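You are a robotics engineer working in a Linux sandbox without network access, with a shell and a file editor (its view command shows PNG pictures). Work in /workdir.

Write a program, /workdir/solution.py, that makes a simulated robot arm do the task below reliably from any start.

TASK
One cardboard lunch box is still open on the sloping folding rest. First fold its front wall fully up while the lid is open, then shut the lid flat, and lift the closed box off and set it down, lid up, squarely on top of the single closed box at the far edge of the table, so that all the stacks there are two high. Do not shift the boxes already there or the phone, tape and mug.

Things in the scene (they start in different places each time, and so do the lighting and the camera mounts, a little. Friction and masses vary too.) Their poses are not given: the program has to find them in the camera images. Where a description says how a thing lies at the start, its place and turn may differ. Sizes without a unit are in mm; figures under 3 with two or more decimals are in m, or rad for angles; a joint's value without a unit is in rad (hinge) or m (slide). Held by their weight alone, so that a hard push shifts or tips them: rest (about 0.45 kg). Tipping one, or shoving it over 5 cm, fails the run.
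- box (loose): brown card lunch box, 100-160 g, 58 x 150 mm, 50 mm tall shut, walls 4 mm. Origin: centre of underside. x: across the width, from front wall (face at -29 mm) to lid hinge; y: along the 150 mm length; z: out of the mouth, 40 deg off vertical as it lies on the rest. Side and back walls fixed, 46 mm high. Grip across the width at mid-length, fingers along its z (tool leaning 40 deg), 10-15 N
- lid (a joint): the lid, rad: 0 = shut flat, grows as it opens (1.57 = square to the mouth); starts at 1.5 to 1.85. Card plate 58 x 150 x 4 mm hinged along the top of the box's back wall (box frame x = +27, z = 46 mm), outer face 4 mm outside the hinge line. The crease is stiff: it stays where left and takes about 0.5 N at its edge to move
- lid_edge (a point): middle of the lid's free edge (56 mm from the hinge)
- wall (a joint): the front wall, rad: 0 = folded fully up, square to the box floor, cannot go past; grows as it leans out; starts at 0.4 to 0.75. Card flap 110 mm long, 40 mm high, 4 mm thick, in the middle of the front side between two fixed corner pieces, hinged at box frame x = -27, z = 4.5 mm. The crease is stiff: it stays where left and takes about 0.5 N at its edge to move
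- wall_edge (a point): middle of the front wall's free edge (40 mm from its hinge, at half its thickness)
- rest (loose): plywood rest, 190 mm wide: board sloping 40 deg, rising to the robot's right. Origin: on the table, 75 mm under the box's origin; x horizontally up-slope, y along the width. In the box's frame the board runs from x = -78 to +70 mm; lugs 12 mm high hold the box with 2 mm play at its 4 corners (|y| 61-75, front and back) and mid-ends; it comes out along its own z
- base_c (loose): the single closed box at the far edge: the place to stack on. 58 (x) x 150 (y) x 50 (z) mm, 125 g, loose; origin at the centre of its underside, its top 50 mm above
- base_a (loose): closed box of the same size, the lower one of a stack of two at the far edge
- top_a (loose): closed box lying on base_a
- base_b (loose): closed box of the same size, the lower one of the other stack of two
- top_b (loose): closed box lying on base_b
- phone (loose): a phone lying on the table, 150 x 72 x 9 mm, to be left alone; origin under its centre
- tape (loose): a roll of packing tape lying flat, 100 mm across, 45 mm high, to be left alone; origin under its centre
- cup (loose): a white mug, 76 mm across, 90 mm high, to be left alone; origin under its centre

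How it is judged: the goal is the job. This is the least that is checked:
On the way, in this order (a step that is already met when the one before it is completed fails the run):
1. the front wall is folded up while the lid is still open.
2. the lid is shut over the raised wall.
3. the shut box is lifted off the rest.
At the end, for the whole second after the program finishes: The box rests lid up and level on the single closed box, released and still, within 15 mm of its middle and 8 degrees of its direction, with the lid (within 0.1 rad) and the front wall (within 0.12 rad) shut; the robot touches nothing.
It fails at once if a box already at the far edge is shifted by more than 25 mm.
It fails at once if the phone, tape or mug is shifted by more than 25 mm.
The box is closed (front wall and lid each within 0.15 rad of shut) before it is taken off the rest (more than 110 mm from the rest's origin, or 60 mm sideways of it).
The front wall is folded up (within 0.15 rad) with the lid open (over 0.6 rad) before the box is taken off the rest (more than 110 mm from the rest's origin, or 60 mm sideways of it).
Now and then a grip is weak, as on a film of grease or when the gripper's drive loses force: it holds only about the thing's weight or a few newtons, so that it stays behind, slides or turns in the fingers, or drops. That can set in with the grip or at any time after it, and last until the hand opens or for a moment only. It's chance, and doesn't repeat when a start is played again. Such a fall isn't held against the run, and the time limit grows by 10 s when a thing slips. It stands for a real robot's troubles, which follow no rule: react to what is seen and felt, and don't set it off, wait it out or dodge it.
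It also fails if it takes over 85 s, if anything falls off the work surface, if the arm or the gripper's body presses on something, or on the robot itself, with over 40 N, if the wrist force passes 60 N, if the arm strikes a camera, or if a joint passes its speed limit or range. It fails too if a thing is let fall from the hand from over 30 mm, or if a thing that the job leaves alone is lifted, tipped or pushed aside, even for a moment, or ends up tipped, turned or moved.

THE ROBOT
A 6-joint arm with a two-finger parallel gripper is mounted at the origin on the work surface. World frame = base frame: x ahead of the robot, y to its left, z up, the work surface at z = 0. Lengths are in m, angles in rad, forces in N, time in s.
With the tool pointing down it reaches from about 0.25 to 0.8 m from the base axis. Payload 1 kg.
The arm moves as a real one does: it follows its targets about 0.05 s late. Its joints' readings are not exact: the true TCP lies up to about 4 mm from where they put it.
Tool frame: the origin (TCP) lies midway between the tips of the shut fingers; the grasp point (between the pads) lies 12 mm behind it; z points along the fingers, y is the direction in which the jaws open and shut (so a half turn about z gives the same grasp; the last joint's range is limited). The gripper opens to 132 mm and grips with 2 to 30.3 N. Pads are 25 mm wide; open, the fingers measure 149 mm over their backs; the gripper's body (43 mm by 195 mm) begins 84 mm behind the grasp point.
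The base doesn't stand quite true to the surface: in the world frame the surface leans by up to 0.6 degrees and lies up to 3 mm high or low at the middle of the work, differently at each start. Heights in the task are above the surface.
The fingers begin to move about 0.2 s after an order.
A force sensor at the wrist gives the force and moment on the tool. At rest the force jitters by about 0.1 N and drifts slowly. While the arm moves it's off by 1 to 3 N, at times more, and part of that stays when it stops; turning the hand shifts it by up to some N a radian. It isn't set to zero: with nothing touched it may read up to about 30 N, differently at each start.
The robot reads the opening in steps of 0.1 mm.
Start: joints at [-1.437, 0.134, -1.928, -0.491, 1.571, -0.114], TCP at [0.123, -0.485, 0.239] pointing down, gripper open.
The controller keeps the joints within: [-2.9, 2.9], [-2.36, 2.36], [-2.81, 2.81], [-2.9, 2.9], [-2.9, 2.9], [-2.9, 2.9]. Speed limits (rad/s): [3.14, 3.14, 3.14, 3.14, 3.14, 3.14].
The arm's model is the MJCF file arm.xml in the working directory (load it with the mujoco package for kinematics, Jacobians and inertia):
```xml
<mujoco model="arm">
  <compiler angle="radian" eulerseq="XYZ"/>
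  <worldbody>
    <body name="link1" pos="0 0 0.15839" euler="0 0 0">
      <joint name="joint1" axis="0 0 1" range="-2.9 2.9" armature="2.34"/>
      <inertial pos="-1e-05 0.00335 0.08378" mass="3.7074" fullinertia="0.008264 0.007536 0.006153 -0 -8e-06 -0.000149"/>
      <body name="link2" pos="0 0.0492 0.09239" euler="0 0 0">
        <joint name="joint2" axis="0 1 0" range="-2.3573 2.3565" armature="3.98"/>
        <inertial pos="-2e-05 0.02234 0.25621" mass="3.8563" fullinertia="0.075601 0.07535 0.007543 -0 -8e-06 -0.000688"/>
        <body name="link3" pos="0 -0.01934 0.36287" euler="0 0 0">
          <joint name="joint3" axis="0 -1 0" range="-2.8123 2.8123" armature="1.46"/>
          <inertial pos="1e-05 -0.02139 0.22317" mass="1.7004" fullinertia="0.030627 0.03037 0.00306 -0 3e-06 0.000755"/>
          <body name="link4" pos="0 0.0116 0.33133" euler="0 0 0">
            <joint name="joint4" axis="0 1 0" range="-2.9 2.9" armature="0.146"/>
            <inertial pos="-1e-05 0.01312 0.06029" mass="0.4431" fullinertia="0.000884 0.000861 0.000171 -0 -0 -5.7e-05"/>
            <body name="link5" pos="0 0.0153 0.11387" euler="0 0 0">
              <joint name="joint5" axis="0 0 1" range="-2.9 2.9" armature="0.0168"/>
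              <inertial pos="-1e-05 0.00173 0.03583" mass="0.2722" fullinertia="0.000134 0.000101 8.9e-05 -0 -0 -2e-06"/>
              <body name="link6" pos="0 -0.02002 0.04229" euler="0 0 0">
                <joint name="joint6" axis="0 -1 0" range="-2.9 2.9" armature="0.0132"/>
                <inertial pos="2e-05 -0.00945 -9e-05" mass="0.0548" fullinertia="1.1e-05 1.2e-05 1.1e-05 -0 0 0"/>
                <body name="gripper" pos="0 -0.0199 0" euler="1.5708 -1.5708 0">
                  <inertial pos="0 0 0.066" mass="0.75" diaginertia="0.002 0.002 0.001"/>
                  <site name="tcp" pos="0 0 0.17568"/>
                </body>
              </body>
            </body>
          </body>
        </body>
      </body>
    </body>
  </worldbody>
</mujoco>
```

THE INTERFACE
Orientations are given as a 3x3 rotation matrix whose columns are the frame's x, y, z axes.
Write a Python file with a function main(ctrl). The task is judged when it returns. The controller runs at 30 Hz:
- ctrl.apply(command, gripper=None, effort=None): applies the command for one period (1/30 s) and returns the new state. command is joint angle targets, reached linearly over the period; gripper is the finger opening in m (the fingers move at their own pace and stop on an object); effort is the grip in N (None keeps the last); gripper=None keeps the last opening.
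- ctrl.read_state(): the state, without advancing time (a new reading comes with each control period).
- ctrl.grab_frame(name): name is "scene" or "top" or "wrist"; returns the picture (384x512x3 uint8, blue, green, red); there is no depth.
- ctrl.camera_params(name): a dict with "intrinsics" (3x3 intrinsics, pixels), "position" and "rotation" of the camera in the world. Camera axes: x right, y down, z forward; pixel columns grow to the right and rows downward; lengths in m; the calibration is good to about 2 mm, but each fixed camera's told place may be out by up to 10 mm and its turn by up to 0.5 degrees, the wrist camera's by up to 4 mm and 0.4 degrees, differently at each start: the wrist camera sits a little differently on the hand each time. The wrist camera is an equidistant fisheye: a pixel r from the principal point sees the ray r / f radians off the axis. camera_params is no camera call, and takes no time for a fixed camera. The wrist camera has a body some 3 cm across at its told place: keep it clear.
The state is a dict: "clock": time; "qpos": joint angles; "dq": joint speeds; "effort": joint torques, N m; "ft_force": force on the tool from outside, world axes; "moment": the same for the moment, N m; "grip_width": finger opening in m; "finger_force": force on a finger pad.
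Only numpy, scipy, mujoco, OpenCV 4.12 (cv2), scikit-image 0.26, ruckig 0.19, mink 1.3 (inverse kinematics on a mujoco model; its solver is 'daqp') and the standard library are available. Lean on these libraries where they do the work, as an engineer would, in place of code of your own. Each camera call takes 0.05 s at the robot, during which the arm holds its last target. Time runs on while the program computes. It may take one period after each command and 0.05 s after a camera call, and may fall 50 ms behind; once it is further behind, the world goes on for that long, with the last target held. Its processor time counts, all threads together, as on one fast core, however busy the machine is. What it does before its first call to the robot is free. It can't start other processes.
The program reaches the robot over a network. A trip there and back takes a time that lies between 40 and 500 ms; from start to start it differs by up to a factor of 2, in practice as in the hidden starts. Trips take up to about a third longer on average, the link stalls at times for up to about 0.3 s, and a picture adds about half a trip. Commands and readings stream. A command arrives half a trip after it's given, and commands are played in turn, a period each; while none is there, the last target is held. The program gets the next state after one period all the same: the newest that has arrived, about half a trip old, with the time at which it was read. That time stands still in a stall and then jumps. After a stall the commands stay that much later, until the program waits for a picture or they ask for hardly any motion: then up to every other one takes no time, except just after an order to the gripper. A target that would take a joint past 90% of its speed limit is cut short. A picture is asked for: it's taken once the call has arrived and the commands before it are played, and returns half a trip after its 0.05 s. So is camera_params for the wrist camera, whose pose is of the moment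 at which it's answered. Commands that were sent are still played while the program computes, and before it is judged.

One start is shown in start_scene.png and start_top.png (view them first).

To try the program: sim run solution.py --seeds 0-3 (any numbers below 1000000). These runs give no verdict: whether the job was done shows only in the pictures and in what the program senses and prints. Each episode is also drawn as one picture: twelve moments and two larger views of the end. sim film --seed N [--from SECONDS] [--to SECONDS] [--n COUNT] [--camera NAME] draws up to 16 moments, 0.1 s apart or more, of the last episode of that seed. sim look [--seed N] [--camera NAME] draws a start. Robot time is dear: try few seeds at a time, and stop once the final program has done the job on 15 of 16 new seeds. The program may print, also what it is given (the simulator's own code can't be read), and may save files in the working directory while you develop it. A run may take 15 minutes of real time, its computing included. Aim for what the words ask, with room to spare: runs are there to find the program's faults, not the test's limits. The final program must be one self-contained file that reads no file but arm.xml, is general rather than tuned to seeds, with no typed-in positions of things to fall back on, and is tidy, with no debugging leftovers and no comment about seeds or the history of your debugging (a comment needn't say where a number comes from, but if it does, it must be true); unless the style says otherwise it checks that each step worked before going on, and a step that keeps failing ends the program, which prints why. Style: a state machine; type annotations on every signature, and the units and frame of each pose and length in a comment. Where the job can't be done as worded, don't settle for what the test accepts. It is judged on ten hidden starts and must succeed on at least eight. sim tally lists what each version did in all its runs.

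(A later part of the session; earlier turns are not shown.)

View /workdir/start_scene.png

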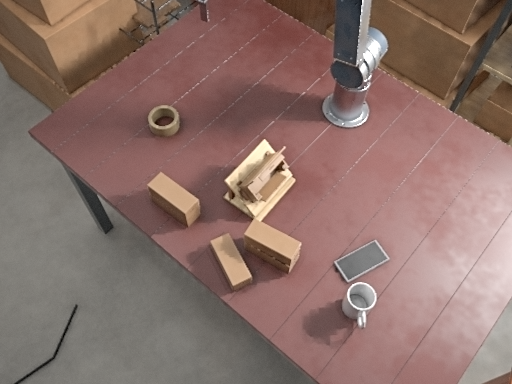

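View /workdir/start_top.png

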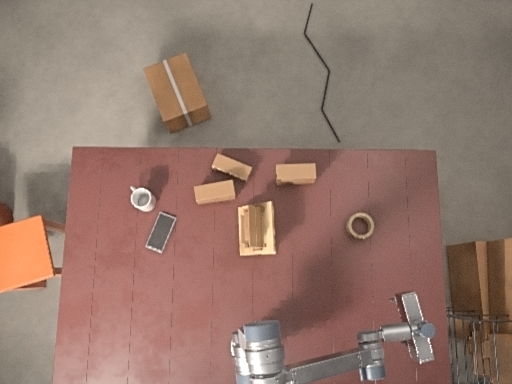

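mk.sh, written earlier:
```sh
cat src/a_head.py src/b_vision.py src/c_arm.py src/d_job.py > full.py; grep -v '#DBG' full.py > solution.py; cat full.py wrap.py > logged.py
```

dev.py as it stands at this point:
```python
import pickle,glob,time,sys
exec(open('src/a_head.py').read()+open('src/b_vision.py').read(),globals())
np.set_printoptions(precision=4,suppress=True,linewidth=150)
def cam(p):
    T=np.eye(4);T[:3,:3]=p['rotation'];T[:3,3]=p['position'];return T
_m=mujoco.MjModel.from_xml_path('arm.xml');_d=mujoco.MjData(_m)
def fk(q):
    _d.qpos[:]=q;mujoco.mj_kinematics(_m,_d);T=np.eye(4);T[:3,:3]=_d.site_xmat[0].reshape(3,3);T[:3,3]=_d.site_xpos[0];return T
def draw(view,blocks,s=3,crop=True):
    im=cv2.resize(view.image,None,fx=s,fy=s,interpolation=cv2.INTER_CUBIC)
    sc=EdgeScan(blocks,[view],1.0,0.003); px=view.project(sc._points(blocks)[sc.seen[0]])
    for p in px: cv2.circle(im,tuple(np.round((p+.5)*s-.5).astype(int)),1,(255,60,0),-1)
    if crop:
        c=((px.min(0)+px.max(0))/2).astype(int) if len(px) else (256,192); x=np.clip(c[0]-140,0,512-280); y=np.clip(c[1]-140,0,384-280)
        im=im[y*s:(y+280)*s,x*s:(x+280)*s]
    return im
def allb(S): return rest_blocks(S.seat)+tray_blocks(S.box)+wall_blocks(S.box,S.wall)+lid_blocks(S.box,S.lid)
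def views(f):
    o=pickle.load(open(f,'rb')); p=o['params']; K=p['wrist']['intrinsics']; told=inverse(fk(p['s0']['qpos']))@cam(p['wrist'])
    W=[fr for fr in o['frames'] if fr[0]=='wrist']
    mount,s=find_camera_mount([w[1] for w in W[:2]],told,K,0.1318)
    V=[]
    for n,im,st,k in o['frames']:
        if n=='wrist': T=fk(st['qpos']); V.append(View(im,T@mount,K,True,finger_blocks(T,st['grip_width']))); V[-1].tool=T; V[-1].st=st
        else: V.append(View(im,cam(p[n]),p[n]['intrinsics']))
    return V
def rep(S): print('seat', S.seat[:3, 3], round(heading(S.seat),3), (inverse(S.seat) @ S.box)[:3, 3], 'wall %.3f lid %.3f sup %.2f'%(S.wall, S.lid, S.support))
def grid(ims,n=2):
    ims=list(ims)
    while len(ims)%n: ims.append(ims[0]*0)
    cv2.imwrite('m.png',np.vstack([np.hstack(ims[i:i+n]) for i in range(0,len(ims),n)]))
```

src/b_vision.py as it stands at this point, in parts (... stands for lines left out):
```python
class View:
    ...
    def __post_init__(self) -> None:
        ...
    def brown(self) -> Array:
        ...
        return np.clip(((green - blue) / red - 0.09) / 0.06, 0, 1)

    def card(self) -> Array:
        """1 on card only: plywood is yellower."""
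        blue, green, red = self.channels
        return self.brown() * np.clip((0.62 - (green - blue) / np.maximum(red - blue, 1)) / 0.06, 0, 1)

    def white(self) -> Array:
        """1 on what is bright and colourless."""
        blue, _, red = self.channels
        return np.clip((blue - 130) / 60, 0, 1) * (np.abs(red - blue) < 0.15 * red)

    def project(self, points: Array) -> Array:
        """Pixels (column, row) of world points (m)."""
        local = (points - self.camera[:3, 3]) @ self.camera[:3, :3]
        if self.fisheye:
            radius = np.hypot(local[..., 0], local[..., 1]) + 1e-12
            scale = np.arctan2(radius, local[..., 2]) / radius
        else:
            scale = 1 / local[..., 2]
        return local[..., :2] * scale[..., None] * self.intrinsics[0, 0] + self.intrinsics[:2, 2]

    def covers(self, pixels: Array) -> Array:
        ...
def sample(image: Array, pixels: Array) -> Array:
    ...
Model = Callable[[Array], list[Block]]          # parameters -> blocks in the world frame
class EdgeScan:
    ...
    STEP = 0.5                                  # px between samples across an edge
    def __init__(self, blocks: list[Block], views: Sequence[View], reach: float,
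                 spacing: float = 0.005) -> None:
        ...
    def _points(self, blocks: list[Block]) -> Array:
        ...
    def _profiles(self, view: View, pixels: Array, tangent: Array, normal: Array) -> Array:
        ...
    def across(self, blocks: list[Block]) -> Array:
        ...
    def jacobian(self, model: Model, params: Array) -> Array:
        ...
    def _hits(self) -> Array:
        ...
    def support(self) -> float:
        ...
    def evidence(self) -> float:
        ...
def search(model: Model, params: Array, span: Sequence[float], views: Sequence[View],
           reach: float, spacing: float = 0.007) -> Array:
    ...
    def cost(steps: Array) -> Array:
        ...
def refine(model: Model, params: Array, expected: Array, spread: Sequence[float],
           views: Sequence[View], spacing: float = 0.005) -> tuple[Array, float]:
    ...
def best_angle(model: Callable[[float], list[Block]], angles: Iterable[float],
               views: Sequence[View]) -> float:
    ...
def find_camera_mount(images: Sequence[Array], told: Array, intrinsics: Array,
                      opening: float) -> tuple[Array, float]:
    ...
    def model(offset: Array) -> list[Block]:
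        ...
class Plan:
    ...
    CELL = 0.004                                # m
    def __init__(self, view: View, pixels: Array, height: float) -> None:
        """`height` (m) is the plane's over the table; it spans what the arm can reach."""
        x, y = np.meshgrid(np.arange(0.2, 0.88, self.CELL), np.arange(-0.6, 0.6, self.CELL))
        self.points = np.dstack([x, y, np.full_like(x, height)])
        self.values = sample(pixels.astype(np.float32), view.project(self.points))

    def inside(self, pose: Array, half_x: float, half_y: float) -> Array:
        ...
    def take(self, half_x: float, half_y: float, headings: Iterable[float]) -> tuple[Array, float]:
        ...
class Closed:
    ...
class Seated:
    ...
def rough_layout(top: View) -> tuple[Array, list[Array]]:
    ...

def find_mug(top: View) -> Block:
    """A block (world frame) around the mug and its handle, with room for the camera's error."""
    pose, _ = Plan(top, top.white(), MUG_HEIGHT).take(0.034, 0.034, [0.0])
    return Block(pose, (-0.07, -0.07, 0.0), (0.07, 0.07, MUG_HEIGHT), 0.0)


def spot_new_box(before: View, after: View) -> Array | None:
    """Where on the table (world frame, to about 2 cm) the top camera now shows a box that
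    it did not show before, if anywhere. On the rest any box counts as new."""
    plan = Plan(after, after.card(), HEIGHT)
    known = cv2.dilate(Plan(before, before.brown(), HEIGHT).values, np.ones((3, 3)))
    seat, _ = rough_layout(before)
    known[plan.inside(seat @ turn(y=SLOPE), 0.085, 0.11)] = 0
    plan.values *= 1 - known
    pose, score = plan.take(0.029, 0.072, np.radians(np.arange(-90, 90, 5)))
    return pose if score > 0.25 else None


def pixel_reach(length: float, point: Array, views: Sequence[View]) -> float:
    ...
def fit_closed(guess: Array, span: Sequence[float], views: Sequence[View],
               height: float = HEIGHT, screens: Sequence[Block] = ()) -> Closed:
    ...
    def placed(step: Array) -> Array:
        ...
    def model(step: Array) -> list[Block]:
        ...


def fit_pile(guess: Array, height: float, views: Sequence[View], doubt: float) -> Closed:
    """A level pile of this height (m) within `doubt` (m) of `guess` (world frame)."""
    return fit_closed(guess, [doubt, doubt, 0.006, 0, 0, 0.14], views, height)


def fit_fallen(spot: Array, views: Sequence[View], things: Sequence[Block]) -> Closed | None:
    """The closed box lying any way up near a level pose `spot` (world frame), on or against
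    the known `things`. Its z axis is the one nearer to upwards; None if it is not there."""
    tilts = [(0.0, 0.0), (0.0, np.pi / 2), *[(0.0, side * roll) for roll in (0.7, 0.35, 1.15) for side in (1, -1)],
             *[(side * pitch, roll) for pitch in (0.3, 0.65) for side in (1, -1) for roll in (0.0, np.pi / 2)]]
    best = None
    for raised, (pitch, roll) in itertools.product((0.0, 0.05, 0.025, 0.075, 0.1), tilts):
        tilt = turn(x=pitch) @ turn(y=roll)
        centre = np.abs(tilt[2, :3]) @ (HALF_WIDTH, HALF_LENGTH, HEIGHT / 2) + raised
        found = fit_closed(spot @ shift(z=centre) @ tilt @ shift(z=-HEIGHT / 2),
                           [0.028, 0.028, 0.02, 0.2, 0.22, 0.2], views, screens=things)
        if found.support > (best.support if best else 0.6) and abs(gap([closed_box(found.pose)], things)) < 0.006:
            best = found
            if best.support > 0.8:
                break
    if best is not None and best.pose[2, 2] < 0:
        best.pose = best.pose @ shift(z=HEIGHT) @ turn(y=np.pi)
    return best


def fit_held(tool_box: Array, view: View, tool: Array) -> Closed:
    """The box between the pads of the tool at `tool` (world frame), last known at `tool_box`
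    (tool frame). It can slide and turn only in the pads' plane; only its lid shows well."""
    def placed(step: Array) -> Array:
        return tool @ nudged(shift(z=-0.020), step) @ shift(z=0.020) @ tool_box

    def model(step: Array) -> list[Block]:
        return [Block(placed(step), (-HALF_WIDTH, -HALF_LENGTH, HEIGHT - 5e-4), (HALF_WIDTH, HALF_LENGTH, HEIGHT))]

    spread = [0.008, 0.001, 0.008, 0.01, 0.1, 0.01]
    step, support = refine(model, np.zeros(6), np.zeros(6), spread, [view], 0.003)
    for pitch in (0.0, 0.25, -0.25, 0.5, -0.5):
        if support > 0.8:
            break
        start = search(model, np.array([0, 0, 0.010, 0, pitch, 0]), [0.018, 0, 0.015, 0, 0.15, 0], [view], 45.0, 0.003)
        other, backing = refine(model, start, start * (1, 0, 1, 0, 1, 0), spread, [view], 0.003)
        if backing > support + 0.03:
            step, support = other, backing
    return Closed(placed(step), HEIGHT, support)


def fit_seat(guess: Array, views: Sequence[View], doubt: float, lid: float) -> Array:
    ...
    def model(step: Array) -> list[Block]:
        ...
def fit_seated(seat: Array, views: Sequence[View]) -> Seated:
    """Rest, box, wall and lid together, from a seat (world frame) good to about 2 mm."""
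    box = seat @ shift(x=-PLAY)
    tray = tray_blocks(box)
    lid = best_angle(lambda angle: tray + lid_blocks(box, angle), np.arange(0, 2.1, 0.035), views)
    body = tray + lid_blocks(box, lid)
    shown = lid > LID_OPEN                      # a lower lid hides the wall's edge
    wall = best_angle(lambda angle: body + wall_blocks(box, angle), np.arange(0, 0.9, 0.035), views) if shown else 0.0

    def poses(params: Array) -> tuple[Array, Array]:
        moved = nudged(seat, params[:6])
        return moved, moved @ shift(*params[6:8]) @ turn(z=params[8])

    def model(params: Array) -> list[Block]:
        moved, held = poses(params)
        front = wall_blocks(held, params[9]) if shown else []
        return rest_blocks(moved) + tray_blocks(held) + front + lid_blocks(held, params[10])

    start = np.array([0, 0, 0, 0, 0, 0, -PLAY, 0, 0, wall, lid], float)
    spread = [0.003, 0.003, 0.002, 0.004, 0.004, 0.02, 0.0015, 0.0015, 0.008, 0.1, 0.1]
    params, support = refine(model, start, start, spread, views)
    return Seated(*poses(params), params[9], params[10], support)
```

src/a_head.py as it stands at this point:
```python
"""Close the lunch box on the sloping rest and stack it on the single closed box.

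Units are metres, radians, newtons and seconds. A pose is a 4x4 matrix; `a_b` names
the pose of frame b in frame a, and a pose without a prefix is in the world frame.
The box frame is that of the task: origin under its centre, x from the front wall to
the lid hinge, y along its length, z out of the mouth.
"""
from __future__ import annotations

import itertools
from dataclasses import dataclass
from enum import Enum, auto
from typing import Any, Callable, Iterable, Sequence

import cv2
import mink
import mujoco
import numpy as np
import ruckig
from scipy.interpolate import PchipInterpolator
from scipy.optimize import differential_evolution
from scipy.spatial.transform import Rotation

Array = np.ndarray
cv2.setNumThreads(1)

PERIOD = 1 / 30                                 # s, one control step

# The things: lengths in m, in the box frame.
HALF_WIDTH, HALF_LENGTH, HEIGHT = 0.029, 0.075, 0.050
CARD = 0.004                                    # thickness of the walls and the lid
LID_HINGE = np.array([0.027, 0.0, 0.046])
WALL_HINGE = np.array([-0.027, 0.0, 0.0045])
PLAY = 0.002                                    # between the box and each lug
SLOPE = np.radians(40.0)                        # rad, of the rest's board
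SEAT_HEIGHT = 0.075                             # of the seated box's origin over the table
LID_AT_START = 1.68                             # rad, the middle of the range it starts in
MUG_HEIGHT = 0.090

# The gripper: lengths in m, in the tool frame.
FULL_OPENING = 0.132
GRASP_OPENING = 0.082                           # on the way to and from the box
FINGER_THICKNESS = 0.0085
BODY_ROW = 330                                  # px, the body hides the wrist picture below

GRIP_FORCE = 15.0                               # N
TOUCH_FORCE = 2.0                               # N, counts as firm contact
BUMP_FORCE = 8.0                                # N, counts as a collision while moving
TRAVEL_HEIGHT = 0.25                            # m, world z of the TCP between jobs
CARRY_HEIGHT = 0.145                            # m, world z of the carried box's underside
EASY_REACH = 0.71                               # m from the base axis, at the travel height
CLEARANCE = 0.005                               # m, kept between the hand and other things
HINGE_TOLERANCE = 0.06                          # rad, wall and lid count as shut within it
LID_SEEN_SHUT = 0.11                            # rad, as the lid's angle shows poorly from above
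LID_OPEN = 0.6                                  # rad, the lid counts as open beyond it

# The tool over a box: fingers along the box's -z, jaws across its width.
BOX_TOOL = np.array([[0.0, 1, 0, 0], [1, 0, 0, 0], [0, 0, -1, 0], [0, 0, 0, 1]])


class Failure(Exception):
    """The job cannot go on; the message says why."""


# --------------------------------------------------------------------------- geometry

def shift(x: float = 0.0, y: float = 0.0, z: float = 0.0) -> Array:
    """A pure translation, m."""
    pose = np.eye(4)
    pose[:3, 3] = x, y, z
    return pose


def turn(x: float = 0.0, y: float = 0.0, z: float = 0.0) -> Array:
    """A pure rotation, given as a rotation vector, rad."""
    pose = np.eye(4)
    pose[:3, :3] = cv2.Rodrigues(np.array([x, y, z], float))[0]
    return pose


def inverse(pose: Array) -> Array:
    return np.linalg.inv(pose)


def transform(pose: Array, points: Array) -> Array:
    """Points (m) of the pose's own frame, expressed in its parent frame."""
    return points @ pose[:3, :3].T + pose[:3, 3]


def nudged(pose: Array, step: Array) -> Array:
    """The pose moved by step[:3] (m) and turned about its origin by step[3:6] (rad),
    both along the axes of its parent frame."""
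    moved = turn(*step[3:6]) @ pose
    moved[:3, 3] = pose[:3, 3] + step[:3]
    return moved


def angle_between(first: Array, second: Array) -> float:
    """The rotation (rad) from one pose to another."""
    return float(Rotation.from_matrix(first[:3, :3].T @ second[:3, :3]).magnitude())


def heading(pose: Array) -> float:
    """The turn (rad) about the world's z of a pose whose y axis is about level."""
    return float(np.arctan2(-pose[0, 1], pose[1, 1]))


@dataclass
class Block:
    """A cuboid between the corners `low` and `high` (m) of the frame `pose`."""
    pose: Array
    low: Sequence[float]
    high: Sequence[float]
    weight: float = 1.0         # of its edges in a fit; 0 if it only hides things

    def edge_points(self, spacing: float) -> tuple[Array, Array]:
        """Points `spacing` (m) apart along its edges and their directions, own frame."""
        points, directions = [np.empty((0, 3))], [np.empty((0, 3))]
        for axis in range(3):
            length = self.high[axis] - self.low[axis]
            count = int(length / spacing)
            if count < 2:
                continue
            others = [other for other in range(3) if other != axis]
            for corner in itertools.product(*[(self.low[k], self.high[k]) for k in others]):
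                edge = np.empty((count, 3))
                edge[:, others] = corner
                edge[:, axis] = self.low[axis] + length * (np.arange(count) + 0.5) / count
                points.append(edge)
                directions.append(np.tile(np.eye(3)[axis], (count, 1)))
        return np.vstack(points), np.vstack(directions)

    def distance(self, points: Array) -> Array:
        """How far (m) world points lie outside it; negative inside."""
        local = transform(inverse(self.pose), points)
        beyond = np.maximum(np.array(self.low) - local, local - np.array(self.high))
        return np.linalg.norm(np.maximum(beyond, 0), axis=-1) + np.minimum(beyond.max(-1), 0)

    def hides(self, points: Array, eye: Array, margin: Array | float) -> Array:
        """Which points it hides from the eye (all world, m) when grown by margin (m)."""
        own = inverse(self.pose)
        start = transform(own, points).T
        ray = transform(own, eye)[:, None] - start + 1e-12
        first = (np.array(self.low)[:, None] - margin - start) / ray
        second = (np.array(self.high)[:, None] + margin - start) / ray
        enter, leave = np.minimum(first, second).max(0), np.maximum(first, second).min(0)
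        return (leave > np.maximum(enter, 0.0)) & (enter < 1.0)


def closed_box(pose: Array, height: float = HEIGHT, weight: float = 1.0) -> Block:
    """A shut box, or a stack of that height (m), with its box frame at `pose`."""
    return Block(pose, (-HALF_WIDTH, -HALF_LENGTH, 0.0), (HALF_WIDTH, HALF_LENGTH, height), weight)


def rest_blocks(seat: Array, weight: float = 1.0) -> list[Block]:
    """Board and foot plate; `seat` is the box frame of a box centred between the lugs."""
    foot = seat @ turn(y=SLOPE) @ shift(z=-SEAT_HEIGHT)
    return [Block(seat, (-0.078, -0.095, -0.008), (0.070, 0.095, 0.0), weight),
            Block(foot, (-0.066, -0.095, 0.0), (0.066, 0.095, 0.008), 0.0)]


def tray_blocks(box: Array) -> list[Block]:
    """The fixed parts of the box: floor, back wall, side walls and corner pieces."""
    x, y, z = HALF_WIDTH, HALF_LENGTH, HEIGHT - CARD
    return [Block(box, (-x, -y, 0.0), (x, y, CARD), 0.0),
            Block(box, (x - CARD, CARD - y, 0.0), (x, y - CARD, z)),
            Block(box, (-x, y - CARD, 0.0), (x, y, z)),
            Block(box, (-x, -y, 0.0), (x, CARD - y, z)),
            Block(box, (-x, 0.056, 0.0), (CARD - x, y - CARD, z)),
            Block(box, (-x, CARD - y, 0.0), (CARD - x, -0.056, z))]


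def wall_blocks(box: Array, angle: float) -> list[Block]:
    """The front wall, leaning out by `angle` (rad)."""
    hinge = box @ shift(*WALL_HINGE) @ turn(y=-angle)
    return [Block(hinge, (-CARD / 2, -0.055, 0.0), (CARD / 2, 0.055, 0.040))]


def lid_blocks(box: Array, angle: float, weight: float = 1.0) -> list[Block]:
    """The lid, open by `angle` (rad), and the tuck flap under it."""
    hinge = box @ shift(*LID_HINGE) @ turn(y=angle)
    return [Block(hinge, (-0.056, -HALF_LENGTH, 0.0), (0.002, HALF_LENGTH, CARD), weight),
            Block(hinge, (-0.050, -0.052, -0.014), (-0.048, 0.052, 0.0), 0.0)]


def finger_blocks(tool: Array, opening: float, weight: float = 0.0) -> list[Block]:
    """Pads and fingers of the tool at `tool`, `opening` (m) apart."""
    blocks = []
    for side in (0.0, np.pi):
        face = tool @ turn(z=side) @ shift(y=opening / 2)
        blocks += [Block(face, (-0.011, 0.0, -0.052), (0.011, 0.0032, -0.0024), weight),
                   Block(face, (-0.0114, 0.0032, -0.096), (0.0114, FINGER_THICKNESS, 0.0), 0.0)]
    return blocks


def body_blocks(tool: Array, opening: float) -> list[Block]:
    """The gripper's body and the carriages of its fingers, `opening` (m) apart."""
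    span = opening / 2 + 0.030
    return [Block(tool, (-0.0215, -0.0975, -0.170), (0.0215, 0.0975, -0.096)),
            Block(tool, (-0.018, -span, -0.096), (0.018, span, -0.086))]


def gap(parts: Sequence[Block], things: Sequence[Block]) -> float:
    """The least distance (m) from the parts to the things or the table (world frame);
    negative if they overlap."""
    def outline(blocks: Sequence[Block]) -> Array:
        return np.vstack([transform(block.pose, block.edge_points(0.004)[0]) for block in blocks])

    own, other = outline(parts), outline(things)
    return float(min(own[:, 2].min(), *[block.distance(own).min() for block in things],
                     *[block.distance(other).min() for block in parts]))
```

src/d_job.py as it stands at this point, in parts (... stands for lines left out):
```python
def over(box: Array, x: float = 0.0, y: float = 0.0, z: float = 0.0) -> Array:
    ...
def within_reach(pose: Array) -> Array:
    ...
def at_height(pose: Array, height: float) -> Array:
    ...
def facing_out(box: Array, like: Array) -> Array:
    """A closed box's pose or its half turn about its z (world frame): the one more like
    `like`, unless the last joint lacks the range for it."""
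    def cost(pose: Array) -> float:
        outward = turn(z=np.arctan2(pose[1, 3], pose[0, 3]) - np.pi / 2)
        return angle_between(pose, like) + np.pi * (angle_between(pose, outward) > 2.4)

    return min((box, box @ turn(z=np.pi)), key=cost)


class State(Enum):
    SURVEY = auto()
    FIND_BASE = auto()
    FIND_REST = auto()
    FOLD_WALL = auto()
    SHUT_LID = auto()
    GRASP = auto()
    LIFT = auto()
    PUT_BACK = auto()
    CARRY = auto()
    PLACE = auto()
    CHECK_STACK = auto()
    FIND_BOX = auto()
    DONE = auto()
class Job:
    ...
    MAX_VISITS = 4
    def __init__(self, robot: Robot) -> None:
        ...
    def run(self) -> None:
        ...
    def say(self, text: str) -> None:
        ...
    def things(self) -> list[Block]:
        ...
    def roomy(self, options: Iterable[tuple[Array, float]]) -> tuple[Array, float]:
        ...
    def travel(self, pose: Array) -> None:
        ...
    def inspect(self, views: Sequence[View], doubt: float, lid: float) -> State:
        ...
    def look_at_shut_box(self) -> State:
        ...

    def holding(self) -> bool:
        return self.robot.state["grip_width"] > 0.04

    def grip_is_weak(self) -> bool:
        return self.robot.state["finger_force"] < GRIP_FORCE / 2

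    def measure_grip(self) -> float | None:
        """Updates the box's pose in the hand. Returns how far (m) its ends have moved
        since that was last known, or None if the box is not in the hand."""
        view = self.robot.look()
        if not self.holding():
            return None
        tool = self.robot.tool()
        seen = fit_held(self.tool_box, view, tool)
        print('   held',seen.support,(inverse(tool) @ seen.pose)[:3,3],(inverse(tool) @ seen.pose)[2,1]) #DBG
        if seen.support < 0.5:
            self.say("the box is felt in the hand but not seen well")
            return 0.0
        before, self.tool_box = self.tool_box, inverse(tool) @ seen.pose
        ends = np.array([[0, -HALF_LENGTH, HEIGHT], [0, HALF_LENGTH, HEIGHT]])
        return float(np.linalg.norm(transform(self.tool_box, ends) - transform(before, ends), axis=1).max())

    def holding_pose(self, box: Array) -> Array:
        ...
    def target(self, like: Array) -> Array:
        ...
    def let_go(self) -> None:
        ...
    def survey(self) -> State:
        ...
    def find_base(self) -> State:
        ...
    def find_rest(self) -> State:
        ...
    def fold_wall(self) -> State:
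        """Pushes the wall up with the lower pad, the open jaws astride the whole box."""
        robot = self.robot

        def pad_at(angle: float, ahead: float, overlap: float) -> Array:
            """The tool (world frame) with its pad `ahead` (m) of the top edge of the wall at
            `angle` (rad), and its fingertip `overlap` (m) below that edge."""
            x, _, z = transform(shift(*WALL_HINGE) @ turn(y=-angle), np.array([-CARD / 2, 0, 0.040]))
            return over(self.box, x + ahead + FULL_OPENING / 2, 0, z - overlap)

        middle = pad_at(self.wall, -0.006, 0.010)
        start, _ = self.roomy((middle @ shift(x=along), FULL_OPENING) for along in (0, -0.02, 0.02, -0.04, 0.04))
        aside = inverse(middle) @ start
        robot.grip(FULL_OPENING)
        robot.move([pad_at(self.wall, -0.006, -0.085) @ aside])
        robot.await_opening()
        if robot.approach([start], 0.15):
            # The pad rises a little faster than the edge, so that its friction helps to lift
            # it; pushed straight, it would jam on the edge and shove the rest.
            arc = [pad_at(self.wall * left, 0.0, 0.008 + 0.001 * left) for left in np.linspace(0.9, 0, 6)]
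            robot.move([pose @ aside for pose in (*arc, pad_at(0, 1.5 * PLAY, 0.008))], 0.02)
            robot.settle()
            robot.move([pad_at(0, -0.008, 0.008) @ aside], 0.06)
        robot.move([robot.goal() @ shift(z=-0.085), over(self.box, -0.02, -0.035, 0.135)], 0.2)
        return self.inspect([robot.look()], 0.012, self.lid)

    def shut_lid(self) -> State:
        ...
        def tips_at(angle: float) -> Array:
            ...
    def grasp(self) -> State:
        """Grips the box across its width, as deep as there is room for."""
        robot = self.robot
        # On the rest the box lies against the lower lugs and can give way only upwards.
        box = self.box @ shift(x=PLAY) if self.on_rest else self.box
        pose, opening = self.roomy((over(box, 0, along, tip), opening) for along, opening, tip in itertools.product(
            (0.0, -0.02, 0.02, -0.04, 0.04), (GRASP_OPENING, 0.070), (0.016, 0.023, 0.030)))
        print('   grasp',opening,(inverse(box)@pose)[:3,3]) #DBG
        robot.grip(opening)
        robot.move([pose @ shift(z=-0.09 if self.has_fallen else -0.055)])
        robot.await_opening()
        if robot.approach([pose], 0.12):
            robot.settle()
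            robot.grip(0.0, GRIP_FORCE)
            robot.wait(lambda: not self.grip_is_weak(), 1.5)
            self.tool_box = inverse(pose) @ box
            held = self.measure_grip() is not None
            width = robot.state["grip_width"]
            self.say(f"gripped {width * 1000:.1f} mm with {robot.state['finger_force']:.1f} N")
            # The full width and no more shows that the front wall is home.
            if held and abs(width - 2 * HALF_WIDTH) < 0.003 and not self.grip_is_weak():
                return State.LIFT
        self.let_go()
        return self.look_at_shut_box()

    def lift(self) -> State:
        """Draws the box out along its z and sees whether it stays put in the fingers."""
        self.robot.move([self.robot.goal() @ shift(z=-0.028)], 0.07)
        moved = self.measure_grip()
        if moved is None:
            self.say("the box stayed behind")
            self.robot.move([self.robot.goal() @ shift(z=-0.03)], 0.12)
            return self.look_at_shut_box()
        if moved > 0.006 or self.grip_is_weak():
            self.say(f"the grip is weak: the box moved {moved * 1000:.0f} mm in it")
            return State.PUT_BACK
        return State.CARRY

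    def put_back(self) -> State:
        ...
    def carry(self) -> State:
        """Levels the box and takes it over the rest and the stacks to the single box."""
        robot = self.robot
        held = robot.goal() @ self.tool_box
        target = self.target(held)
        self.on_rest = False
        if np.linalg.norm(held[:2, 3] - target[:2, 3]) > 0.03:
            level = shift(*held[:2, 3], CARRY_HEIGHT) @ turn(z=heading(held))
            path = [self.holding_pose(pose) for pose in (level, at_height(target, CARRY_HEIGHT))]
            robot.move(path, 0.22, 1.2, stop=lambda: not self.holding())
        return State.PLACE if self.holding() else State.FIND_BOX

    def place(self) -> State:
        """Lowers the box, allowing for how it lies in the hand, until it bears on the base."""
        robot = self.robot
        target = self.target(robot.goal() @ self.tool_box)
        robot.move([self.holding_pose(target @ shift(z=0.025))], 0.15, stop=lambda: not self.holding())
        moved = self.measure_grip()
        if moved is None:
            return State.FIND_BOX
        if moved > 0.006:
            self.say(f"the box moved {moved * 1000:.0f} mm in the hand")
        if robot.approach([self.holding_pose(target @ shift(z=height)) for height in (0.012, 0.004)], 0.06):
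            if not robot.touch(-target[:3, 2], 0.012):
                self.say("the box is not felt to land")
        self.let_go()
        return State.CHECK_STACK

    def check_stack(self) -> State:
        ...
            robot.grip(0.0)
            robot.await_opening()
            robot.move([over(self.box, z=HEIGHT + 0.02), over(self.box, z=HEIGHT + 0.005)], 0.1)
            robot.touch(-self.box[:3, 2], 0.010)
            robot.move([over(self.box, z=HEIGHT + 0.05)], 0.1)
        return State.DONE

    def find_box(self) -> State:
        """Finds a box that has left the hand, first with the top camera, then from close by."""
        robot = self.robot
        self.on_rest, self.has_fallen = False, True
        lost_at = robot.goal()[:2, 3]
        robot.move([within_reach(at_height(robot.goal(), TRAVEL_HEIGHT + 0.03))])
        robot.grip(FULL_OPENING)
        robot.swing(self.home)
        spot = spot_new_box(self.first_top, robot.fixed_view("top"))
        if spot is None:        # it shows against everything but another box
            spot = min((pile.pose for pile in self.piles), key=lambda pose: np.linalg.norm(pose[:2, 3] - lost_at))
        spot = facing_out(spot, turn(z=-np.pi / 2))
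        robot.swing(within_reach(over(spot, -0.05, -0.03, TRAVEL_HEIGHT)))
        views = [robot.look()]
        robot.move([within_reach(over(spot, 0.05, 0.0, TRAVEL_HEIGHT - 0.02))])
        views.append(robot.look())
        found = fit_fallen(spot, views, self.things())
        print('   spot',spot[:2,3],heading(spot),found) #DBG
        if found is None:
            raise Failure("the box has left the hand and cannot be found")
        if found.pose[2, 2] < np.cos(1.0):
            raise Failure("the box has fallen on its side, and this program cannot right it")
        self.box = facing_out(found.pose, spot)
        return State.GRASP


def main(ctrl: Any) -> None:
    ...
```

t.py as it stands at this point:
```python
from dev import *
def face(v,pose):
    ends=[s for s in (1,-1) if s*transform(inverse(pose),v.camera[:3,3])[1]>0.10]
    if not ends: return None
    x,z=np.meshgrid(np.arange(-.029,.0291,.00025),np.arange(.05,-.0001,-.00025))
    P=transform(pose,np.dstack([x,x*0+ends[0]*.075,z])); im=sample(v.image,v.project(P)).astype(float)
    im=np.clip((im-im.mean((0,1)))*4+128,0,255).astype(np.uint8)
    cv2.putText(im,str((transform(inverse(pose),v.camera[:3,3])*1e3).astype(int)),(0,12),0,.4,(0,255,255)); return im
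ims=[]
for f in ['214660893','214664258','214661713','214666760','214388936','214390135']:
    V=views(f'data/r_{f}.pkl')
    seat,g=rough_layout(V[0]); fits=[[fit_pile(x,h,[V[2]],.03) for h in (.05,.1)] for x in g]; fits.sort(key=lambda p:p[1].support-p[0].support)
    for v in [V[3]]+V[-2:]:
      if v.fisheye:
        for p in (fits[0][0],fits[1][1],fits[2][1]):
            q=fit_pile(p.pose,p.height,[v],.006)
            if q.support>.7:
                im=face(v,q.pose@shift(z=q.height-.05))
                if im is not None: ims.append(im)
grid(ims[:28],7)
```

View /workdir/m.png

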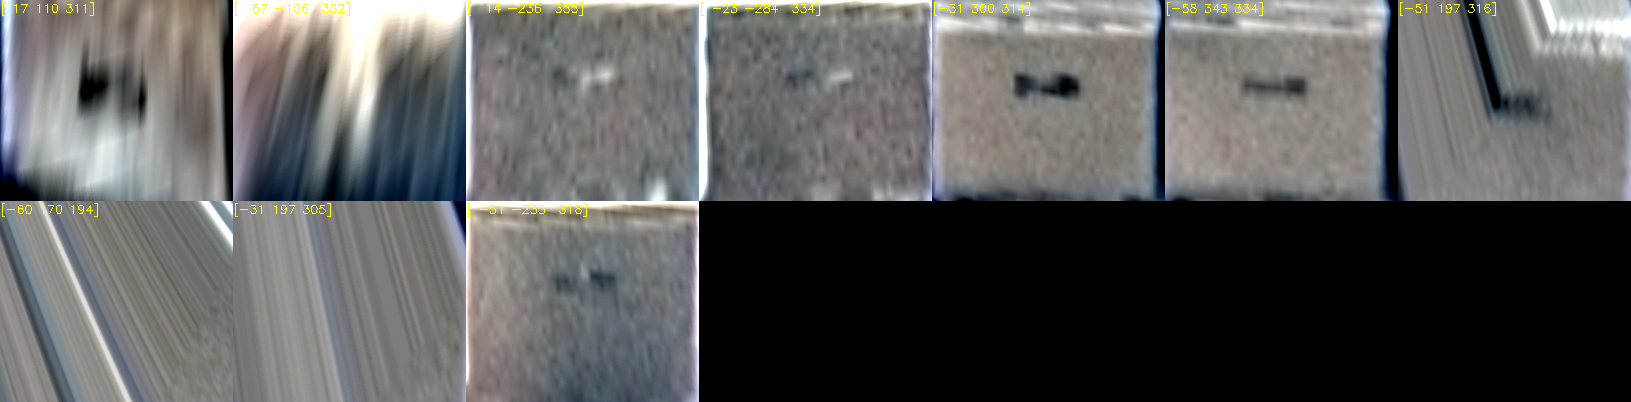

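```bash
cd /workdir; python - <<'E'
def sub(s,a,b):
    assert a in s,a
    return s.replace(a,b)
s=open('src/b_vision.py').read()
s=sub(s,'''    def white(self) -> Array:
        """1 on what is bright and colourless."""
        blue, _, red = self.channels
        return np.clip((blue - 130) / 60, 0, 1) * (np.abs(red - blue) < 0.15 * red)
''','''    def white(self) -> Array:
        """1 on small things that are bright and colourless."""
        blue, _, red = self.channels
        bright = np.clip((blue - 120) / 80, 0, 1) * np.clip((0.25 - np.abs(red - blue) / red) / 0.1, 0, 1)
        return cv2.morphologyEx(bright, cv2.MORPH_TOPHAT, np.ones((31, 31)))

    def bare_table(self) -> Array:
        """True on the red table top."""
        _, green, red = self.channels
        return (green < 0.87 * red) & (self.brown() < 0.5)
''')
s=sub(s,"np.arange(0.2, 0.88, self.CELL)","np.arange(0.16, 0.88, self.CELL)")
s=sub(s,'''def spot_new_box''','''def find_free_place(top: View, near: Array) -> Array:
    """The middle (m, world x and y) of the bare patch of table closest to `near` that is
    0.2 m by 0.36 m, enough for the box and the leaning hand beside it."""
    plan = Plan(top, cv2.medianBlur(top.bare_table().astype(np.uint8), 5), 0.02)
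    patch = np.ones((round(0.36 / plan.CELL), round(0.20 / plan.CELL)), np.uint8)
    free = cv2.erode((plan.values > 0.5).astype(np.uint8), patch, borderValue=0) > 0
    places = plan.points[free & (plan.points[..., 0] > 0.28) & (plan.points[..., 0] < 0.55)][:, :2]
    if len(places) == 0:
        raise Failure("there is no free place on the table to set the box down")
    return places[np.linalg.norm(places - near, axis=1).argmin()]


def spot_new_box''')
a=s.index("def fit_fallen"); b=s.index("def fit_held")
s=s[:a]+'''def fit_fallen(spot: Array, views: Sequence[View], things: Sequence[Block]) -> Array | None:
    """The pose (world frame) of the closed box lying any way up near the level pose `spot`,
    on or against the known `things`; None if it is not there. Its lid may be on either side."""
    level = [(0.0, 0.0), (0.0, np.pi / 2)]                              # pitch and roll, rad
    rolled = [(0.0, side * roll) for roll in (0.7, 0.35, 1.15) for side in (1, -1)]
    propped = [(side * pitch, roll) for pitch in (0.3, 0.65) for side in (1, -1) for roll in (0.0, np.pi / 2)]
    best = Closed(spot, HEIGHT, 0.0)
    for tilts, raised in [(level, 0.0), (level, HEIGHT), (rolled, 0.0), (propped, 0.0), (level, 2 * HEIGHT),
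                          (rolled, 0.06), (rolled, 0.03), (propped, 0.035), (propped, 0.07), (rolled, 0.09)]:
        for pitch, roll in tilts:
            tilt = turn(x=pitch) @ turn(y=roll)
            centre = np.abs(tilt[2, :3]) @ (HALF_WIDTH, HALF_LENGTH, HEIGHT / 2) + raised
            found = fit_closed(spot @ shift(z=centre) @ tilt @ shift(z=-HEIGHT / 2),
                               [0.03, 0.03, 0.02, 0.2, 0.22, 0.2], views, screens=things)
            if found.support > best.support and abs(gap([closed_box(found.pose)], things)) < 0.006:
                best = found
        if best.support > 0.75:
            break
    return best.pose if best.support > 0.62 else None


def slot_contrast(box: Array, views: Sequence[View], things: Sequence[Block]) -> float:
    """How plainly (grey levels) the box's ends show their slots where they would be if
    the box frame is `box` (world frame); the slots lie nearer to the lid than to the floor."""
    x, z = np.meshgrid(np.linspace(-0.007, 0.007, 15), SLOT_HEIGHT + np.linspace(-0.005, 0.005, 21))
    contrasts = [0.0]
    for view, side in itertools.product(views, (1, -1)):
        eye = view.camera[:3, 3]
        points = transform(box, np.dstack([x, np.full_like(x, side * HALF_LENGTH), z]))
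        pixels = view.project(points)
        hidden = any(block.hides(points.reshape(-1, 3), eye, 0.001).any() for block in (*things, *view.screens))
        if side * transform(inverse(box), eye)[1] > HALF_LENGTH + 0.03 and view.covers(pixels).all() and not hidden:
            patch = sample(view.channels[1], pixels)
            contrasts.append(float(np.abs(patch - np.median(patch, axis=0))[5:-5].max(0).mean()))
    return max(contrasts)


'''+s[b:]
s=sub(s,"[0.018, 0, 0.015, 0, 0.15, 0], [view], 45.0","[0.025, 0, 0.015, 0, 0.15, 0], [view], 65.0")
s=sub(s,"np.arange(0, 0.9, 0.035)","np.arange(0, 1.2, 0.035)")
open('src/b_vision.py','w').write(s)

s=open('src/a_head.py').read()
s=sub(s,"PLAY = 0.002 ","SLOT_HEIGHT = 0.030                             # of the slot in each end wall\nPLAY = 0.002 ")
open('src/a_head.py','w').write(s)

s=open('src/d_job.py').read()
s=sub(s,"    FIND_BOX = auto()\n","    SET_ASIDE = auto()\n    FIND_BOX = auto()\n    RIGHT_BOX = auto()\n")
s=sub(s,'''        since that was last known, or None if the box is not in the hand."""''','''        since that was last known, infinity if it is held in some way that cannot be made
        out, or None if it is not in the hand."""''')
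s=sub(s,'''        if seen.support < 0.5:
            self.say("the box is felt in the hand but not seen well")
            return 0.0
''','''        if seen.support < 0.57:
            return np.inf
''')
s=s.replace("-0.006, 0.010)","-0.008, 0.010)").replace("-0.006, -0.085)","-0.008, -0.085)")
s=sub(s,'''            robot.settle()
            robot.grip(0.0, GRIP_FORCE)
            robot.wait(lambda: not self.grip_is_weak(), 1.5)
''','''            self.close_fingers()
''')
s=sub(s,'''    def measure_grip(''','''    def close_fingers(self) -> None:
        self.robot.settle()
        self.robot.grip(0.0, GRIP_FORCE)
        self.robot.wait(lambda: not self.grip_is_weak(), 1.5)

    def measure_grip(''')
s=sub(s,'''            self.say(f"the grip is weak: the box moved {moved * 1000:.0f} mm in it")''','''            self.say(f"the grip is weak: {self.robot.state['finger_force']:.1f} N, the box moved {moved * 1000:.0f} mm")''')
s=sub(s,'''        if np.linalg.norm(held[:2, 3] - target[:2, 3]) > 0.03:
            level = shift(*held[:2, 3], CARRY_HEIGHT) @ turn(z=heading(held))
            path = [self.holding_pose(pose) for pose in (level, at_height(target, CARRY_HEIGHT))]
            robot.move(path, 0.22, 1.2, stop=lambda: not self.holding())
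''','''        path = [target @ shift(z=0.040)]
        if np.linalg.norm(held[:2, 3] - target[:2, 3]) > 0.03:
            level = shift(*held[:2, 3], CARRY_HEIGHT) @ turn(z=heading(held))
            path = [level, at_height(target, CARRY_HEIGHT), *path]
        robot.move([self.holding_pose(pose) for pose in path], 0.22, 1.2, stop=lambda: not self.holding())
''')
s=sub(s,'''        robot.move([self.holding_pose(target @ shift(z=0.025))], 0.15, stop=lambda: not self.holding())
''','')
s=sub(s,'''        if moved > 0.006:
            self.say(f"the box moved {moved * 1000:.0f} mm in the hand")
        if robot.approach([self.holding_pose(target @ shift(z=height)) for height in (0.012, 0.004)], 0.06):''','''        if np.isinf(moved):
            return State.SET_ASIDE
        if moved > 0.006:
            self.say(f"the box moved {moved * 1000:.0f} mm in the hand")
            robot.move([self.holding_pose(target @ shift(z=0.025))], 0.1, 0.6)
        if robot.approach([self.holding_pose(target @ shift(z=0.004))], 0.07):''')
a=s.index("    def find_box("); b=s.index("def main(")
s=s[:a]+'''    def set_aside(self) -> State:
        """Feels a box that is badly held down onto a free place, to pick it up again."""
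        robot = self.robot
        place = find_free_place(self.first_top, robot.goal()[:2, 3])
        self.travel(over(shift(*place) @ turn(z=-np.pi / 2), z=0.17))
        robot.approach([at_height(robot.goal(), 0.012)], 0.03)
        self.let_go()
        return State.FIND_BOX

    def find_box(self) -> State:
        """Finds a box that has left the hand, first with the top camera, then from close by."""
        robot = self.robot
        self.on_rest, self.has_fallen = False, True
        lost_at = robot.goal()[:3, 3]
        robot.move([within_reach(at_height(robot.goal(), TRAVEL_HEIGHT + 0.03))])
        robot.grip(FULL_OPENING)
        robot.swing(self.home)
        spot = spot_new_box(self.first_top, robot.fixed_view("top"))
        if spot is None:        # it shows against everything but another box
            spot = min((pile.pose for pile in self.piles), key=lambda pose: np.linalg.norm(pose[:3, 3] - lost_at))
        spot = facing_out(spot, turn(z=-np.pi / 2))
        robot.swing(within_reach(over(spot, -0.03, -0.05, TRAVEL_HEIGHT)))
        return self.measure_fallen(spot, TRAVEL_HEIGHT - 0.04, lost_at)

    def measure_fallen(self, spot: Array, height: float, came_from: Array) -> State:
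        """Measures the box near the level pose `spot`, from where the tool is and from beyond
        the box's end with the TCP at `height` (m). `came_from` (m) is a point it fell away
        from; all in the world frame."""
        views = [self.robot.look()]
        self.robot.move([within_reach(over(spot, 0.02, 0.08, height))])
        views.append(self.robot.look())
        things = self.things()
        box = fit_fallen(spot, views, things)
        if box is None:
            raise Failure("the box has left the hand and cannot be found")

        def lid_side_score(pose: Array) -> float:
            """Unless the slots tell otherwise, the lid is up or faces the way the box rolled."""
            away = pose[:2, 3] + pose[:2, 2] * HEIGHT / 2 - came_from[:2]
            return slot_contrast(pose, views, things) + 3 * pose[2, 2] + 0.3 * np.sign(pose[:2, 2] @ away)

        print('   fallen',spot[:2,3],box[:3,3],box[:3,2],[(slot_contrast(p,views,things),lid_side_score(p)) for p in (box, box @ shift(z=HEIGHT) @ turn(y=np.pi))]) #DBG
        self.box = max((box, box @ shift(z=HEIGHT) @ turn(y=np.pi)), key=lid_side_score)
        if self.box[2, 2] > np.cos(0.9):
            self.box = facing_out(self.box, spot)
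            return State.GRASP
        if abs(self.box[2, 0]) > np.cos(0.9):
            return State.RIGHT_BOX
        raise Failure("the box has fallen on its lid or its end, and cannot be righted")

    def right_box(self) -> State:
        """Takes a box that lies on its side to a free place, and tips it over onto its floor."""
        robot = self.robot
        # The frame of the box as it lies: origin at its centre, z up, x through lid and floor.
        centre = self.box @ shift(z=HEIGHT / 2)
        lying = facing_out(centre @ turn(y=np.sign(centre[2, 0]) * np.pi / 2), robot.goal() @ BOX_TOOL)
        lid_side = np.sign(lying[:3, 0] @ self.box[:3, 2])
        pose, opening = self.roomy((over(lying, 0, along, HALF_WIDTH - 0.018), opening) for along, opening
                                   in itertools.product((0.0, -0.02, 0.02, -0.04, 0.04), (0.072, 0.062)))
        robot.grip(opening)
        robot.move([pose @ shift(z=-0.10)])
        robot.await_opening()
        if not robot.approach([pose], 0.12):
            return State.FIND_BOX
        self.close_fingers()
        held = inverse(lying) @ pose

        lean = np.radians(52)   # well past the angle at which it balances on its edge
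        x, y = find_free_place(self.first_top, lying[:2, 3])
        place = shift(x, y - lid_side * 0.09) @ turn(z=-np.pi / 2)
        tipped = place @ shift(z=HALF_WIDTH * np.cos(lean) + HEIGHT / 2 * np.sin(lean)) @ turn(y=-lid_side * lean)
        high = CARRY_HEIGHT + HALF_WIDTH
        path = [at_height(lying, high), at_height(place, high), shift(z=0.05) @ tipped, shift(z=0.007) @ tipped]
        if not robot.move([step @ held for step in path], 0.25, stop=lambda: not self.holding()):
            return State.FIND_BOX
        robot.touch(np.array([0.0, 0.0, -1.0]), 0.014)
        robot.grip(HEIGHT + 0.016)
        robot.await_opening()
        robot.move([robot.goal() @ shift(z=-0.045)], 0.06)
        robot.grip(FULL_OPENING)
        spot = place @ shift(x=-lid_side * 0.028)
        robot.move([shift(z=0.07) @ robot.goal(), over(spot, 0.0, -0.04, 0.19)])
        return self.measure_fallen(spot, 0.17, place[:3, 3])


'''+s[b:]
open('src/d_job.py','w').write(s)
E
sh mk.sh; cat > t.py <<'E'
from dev import *
ims=[]
for f in sorted(glob.glob('data/r_21*'))[::-1][:16]:
    o=pickle.load(open(f,'rb')); p=o['params']['top']; v=View(o['frames'][0][1],cam(p),p['intrinsics'])
    m=find_mug(v); seat,g=rough_layout(v); fp=find_free_place(v,g[0][:2,3])
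    im=draw(v,[Block(m.pose,m.low,m.high),Block(shift(*fp),(-.1,-.18,0),(.1,.18,.001))],1,False); ims.append(im[100:,40:480])
grid(ims,4)
for f in ['214660893','214661713','214666760','214664258']:
    V=views(f'data/r_{f}.pkl'); k=[i for i,v in enumerate(V) if not v.fisheye][1]
    seat,g=rough_layout(V[0]); fits=[[fit_pile(x,h,[V[2]],.03) for h in (.05,.1)] for x in g]; fits.sort(key=lambda p:p[1].support-p[0].support)
    T=[closed_box(p.pose,p.height,0) for p in (fits[0][0],fits[1][1],fits[2][1])]+rest_blocks(fit_seat(seat,V[4:6],.03,1.7),0)
    sp=spot_new_box(V[0],V[k]); t=time.process_time(); b=fit_fallen(sp,V[k+1:k+3],T); print(sp[:2,3],b,time.process_time()-t)
E
python t.py
```

View /workdir/m.png

```text
[0.712 0.256] [[ 0.0916 -0.457  -0.8848  0.7385]
 [ 0.0098  0.8889 -0.4581  0.2779]
 [ 0.9957  0.0333  0.0859  0.0269]
 [ 0.      0.      0.      1.    ]] 3.6441190710000004
[0.612 0.064] [[ 0.0003  0.1622  0.9868  0.5863]
 [ 0.0091  0.9867 -0.1622  0.0805]
 [-1.      0.0091 -0.0012  0.0273]
 [ 0.      0.      0.      1.    ]] 0.11289210300000008
[0.56  0.092] [[ 0.8289 -0.5589  0.0215  0.5548]
 [ 0.5592  0.829  -0.0076  0.0976]
 [-0.0136  0.0184  0.9997 -0.003 ]
 [ 0.      0.      0.      1.    ]] 0.1420440850000002
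[ 0.724 -0.008] None 2.9838982979999997
```

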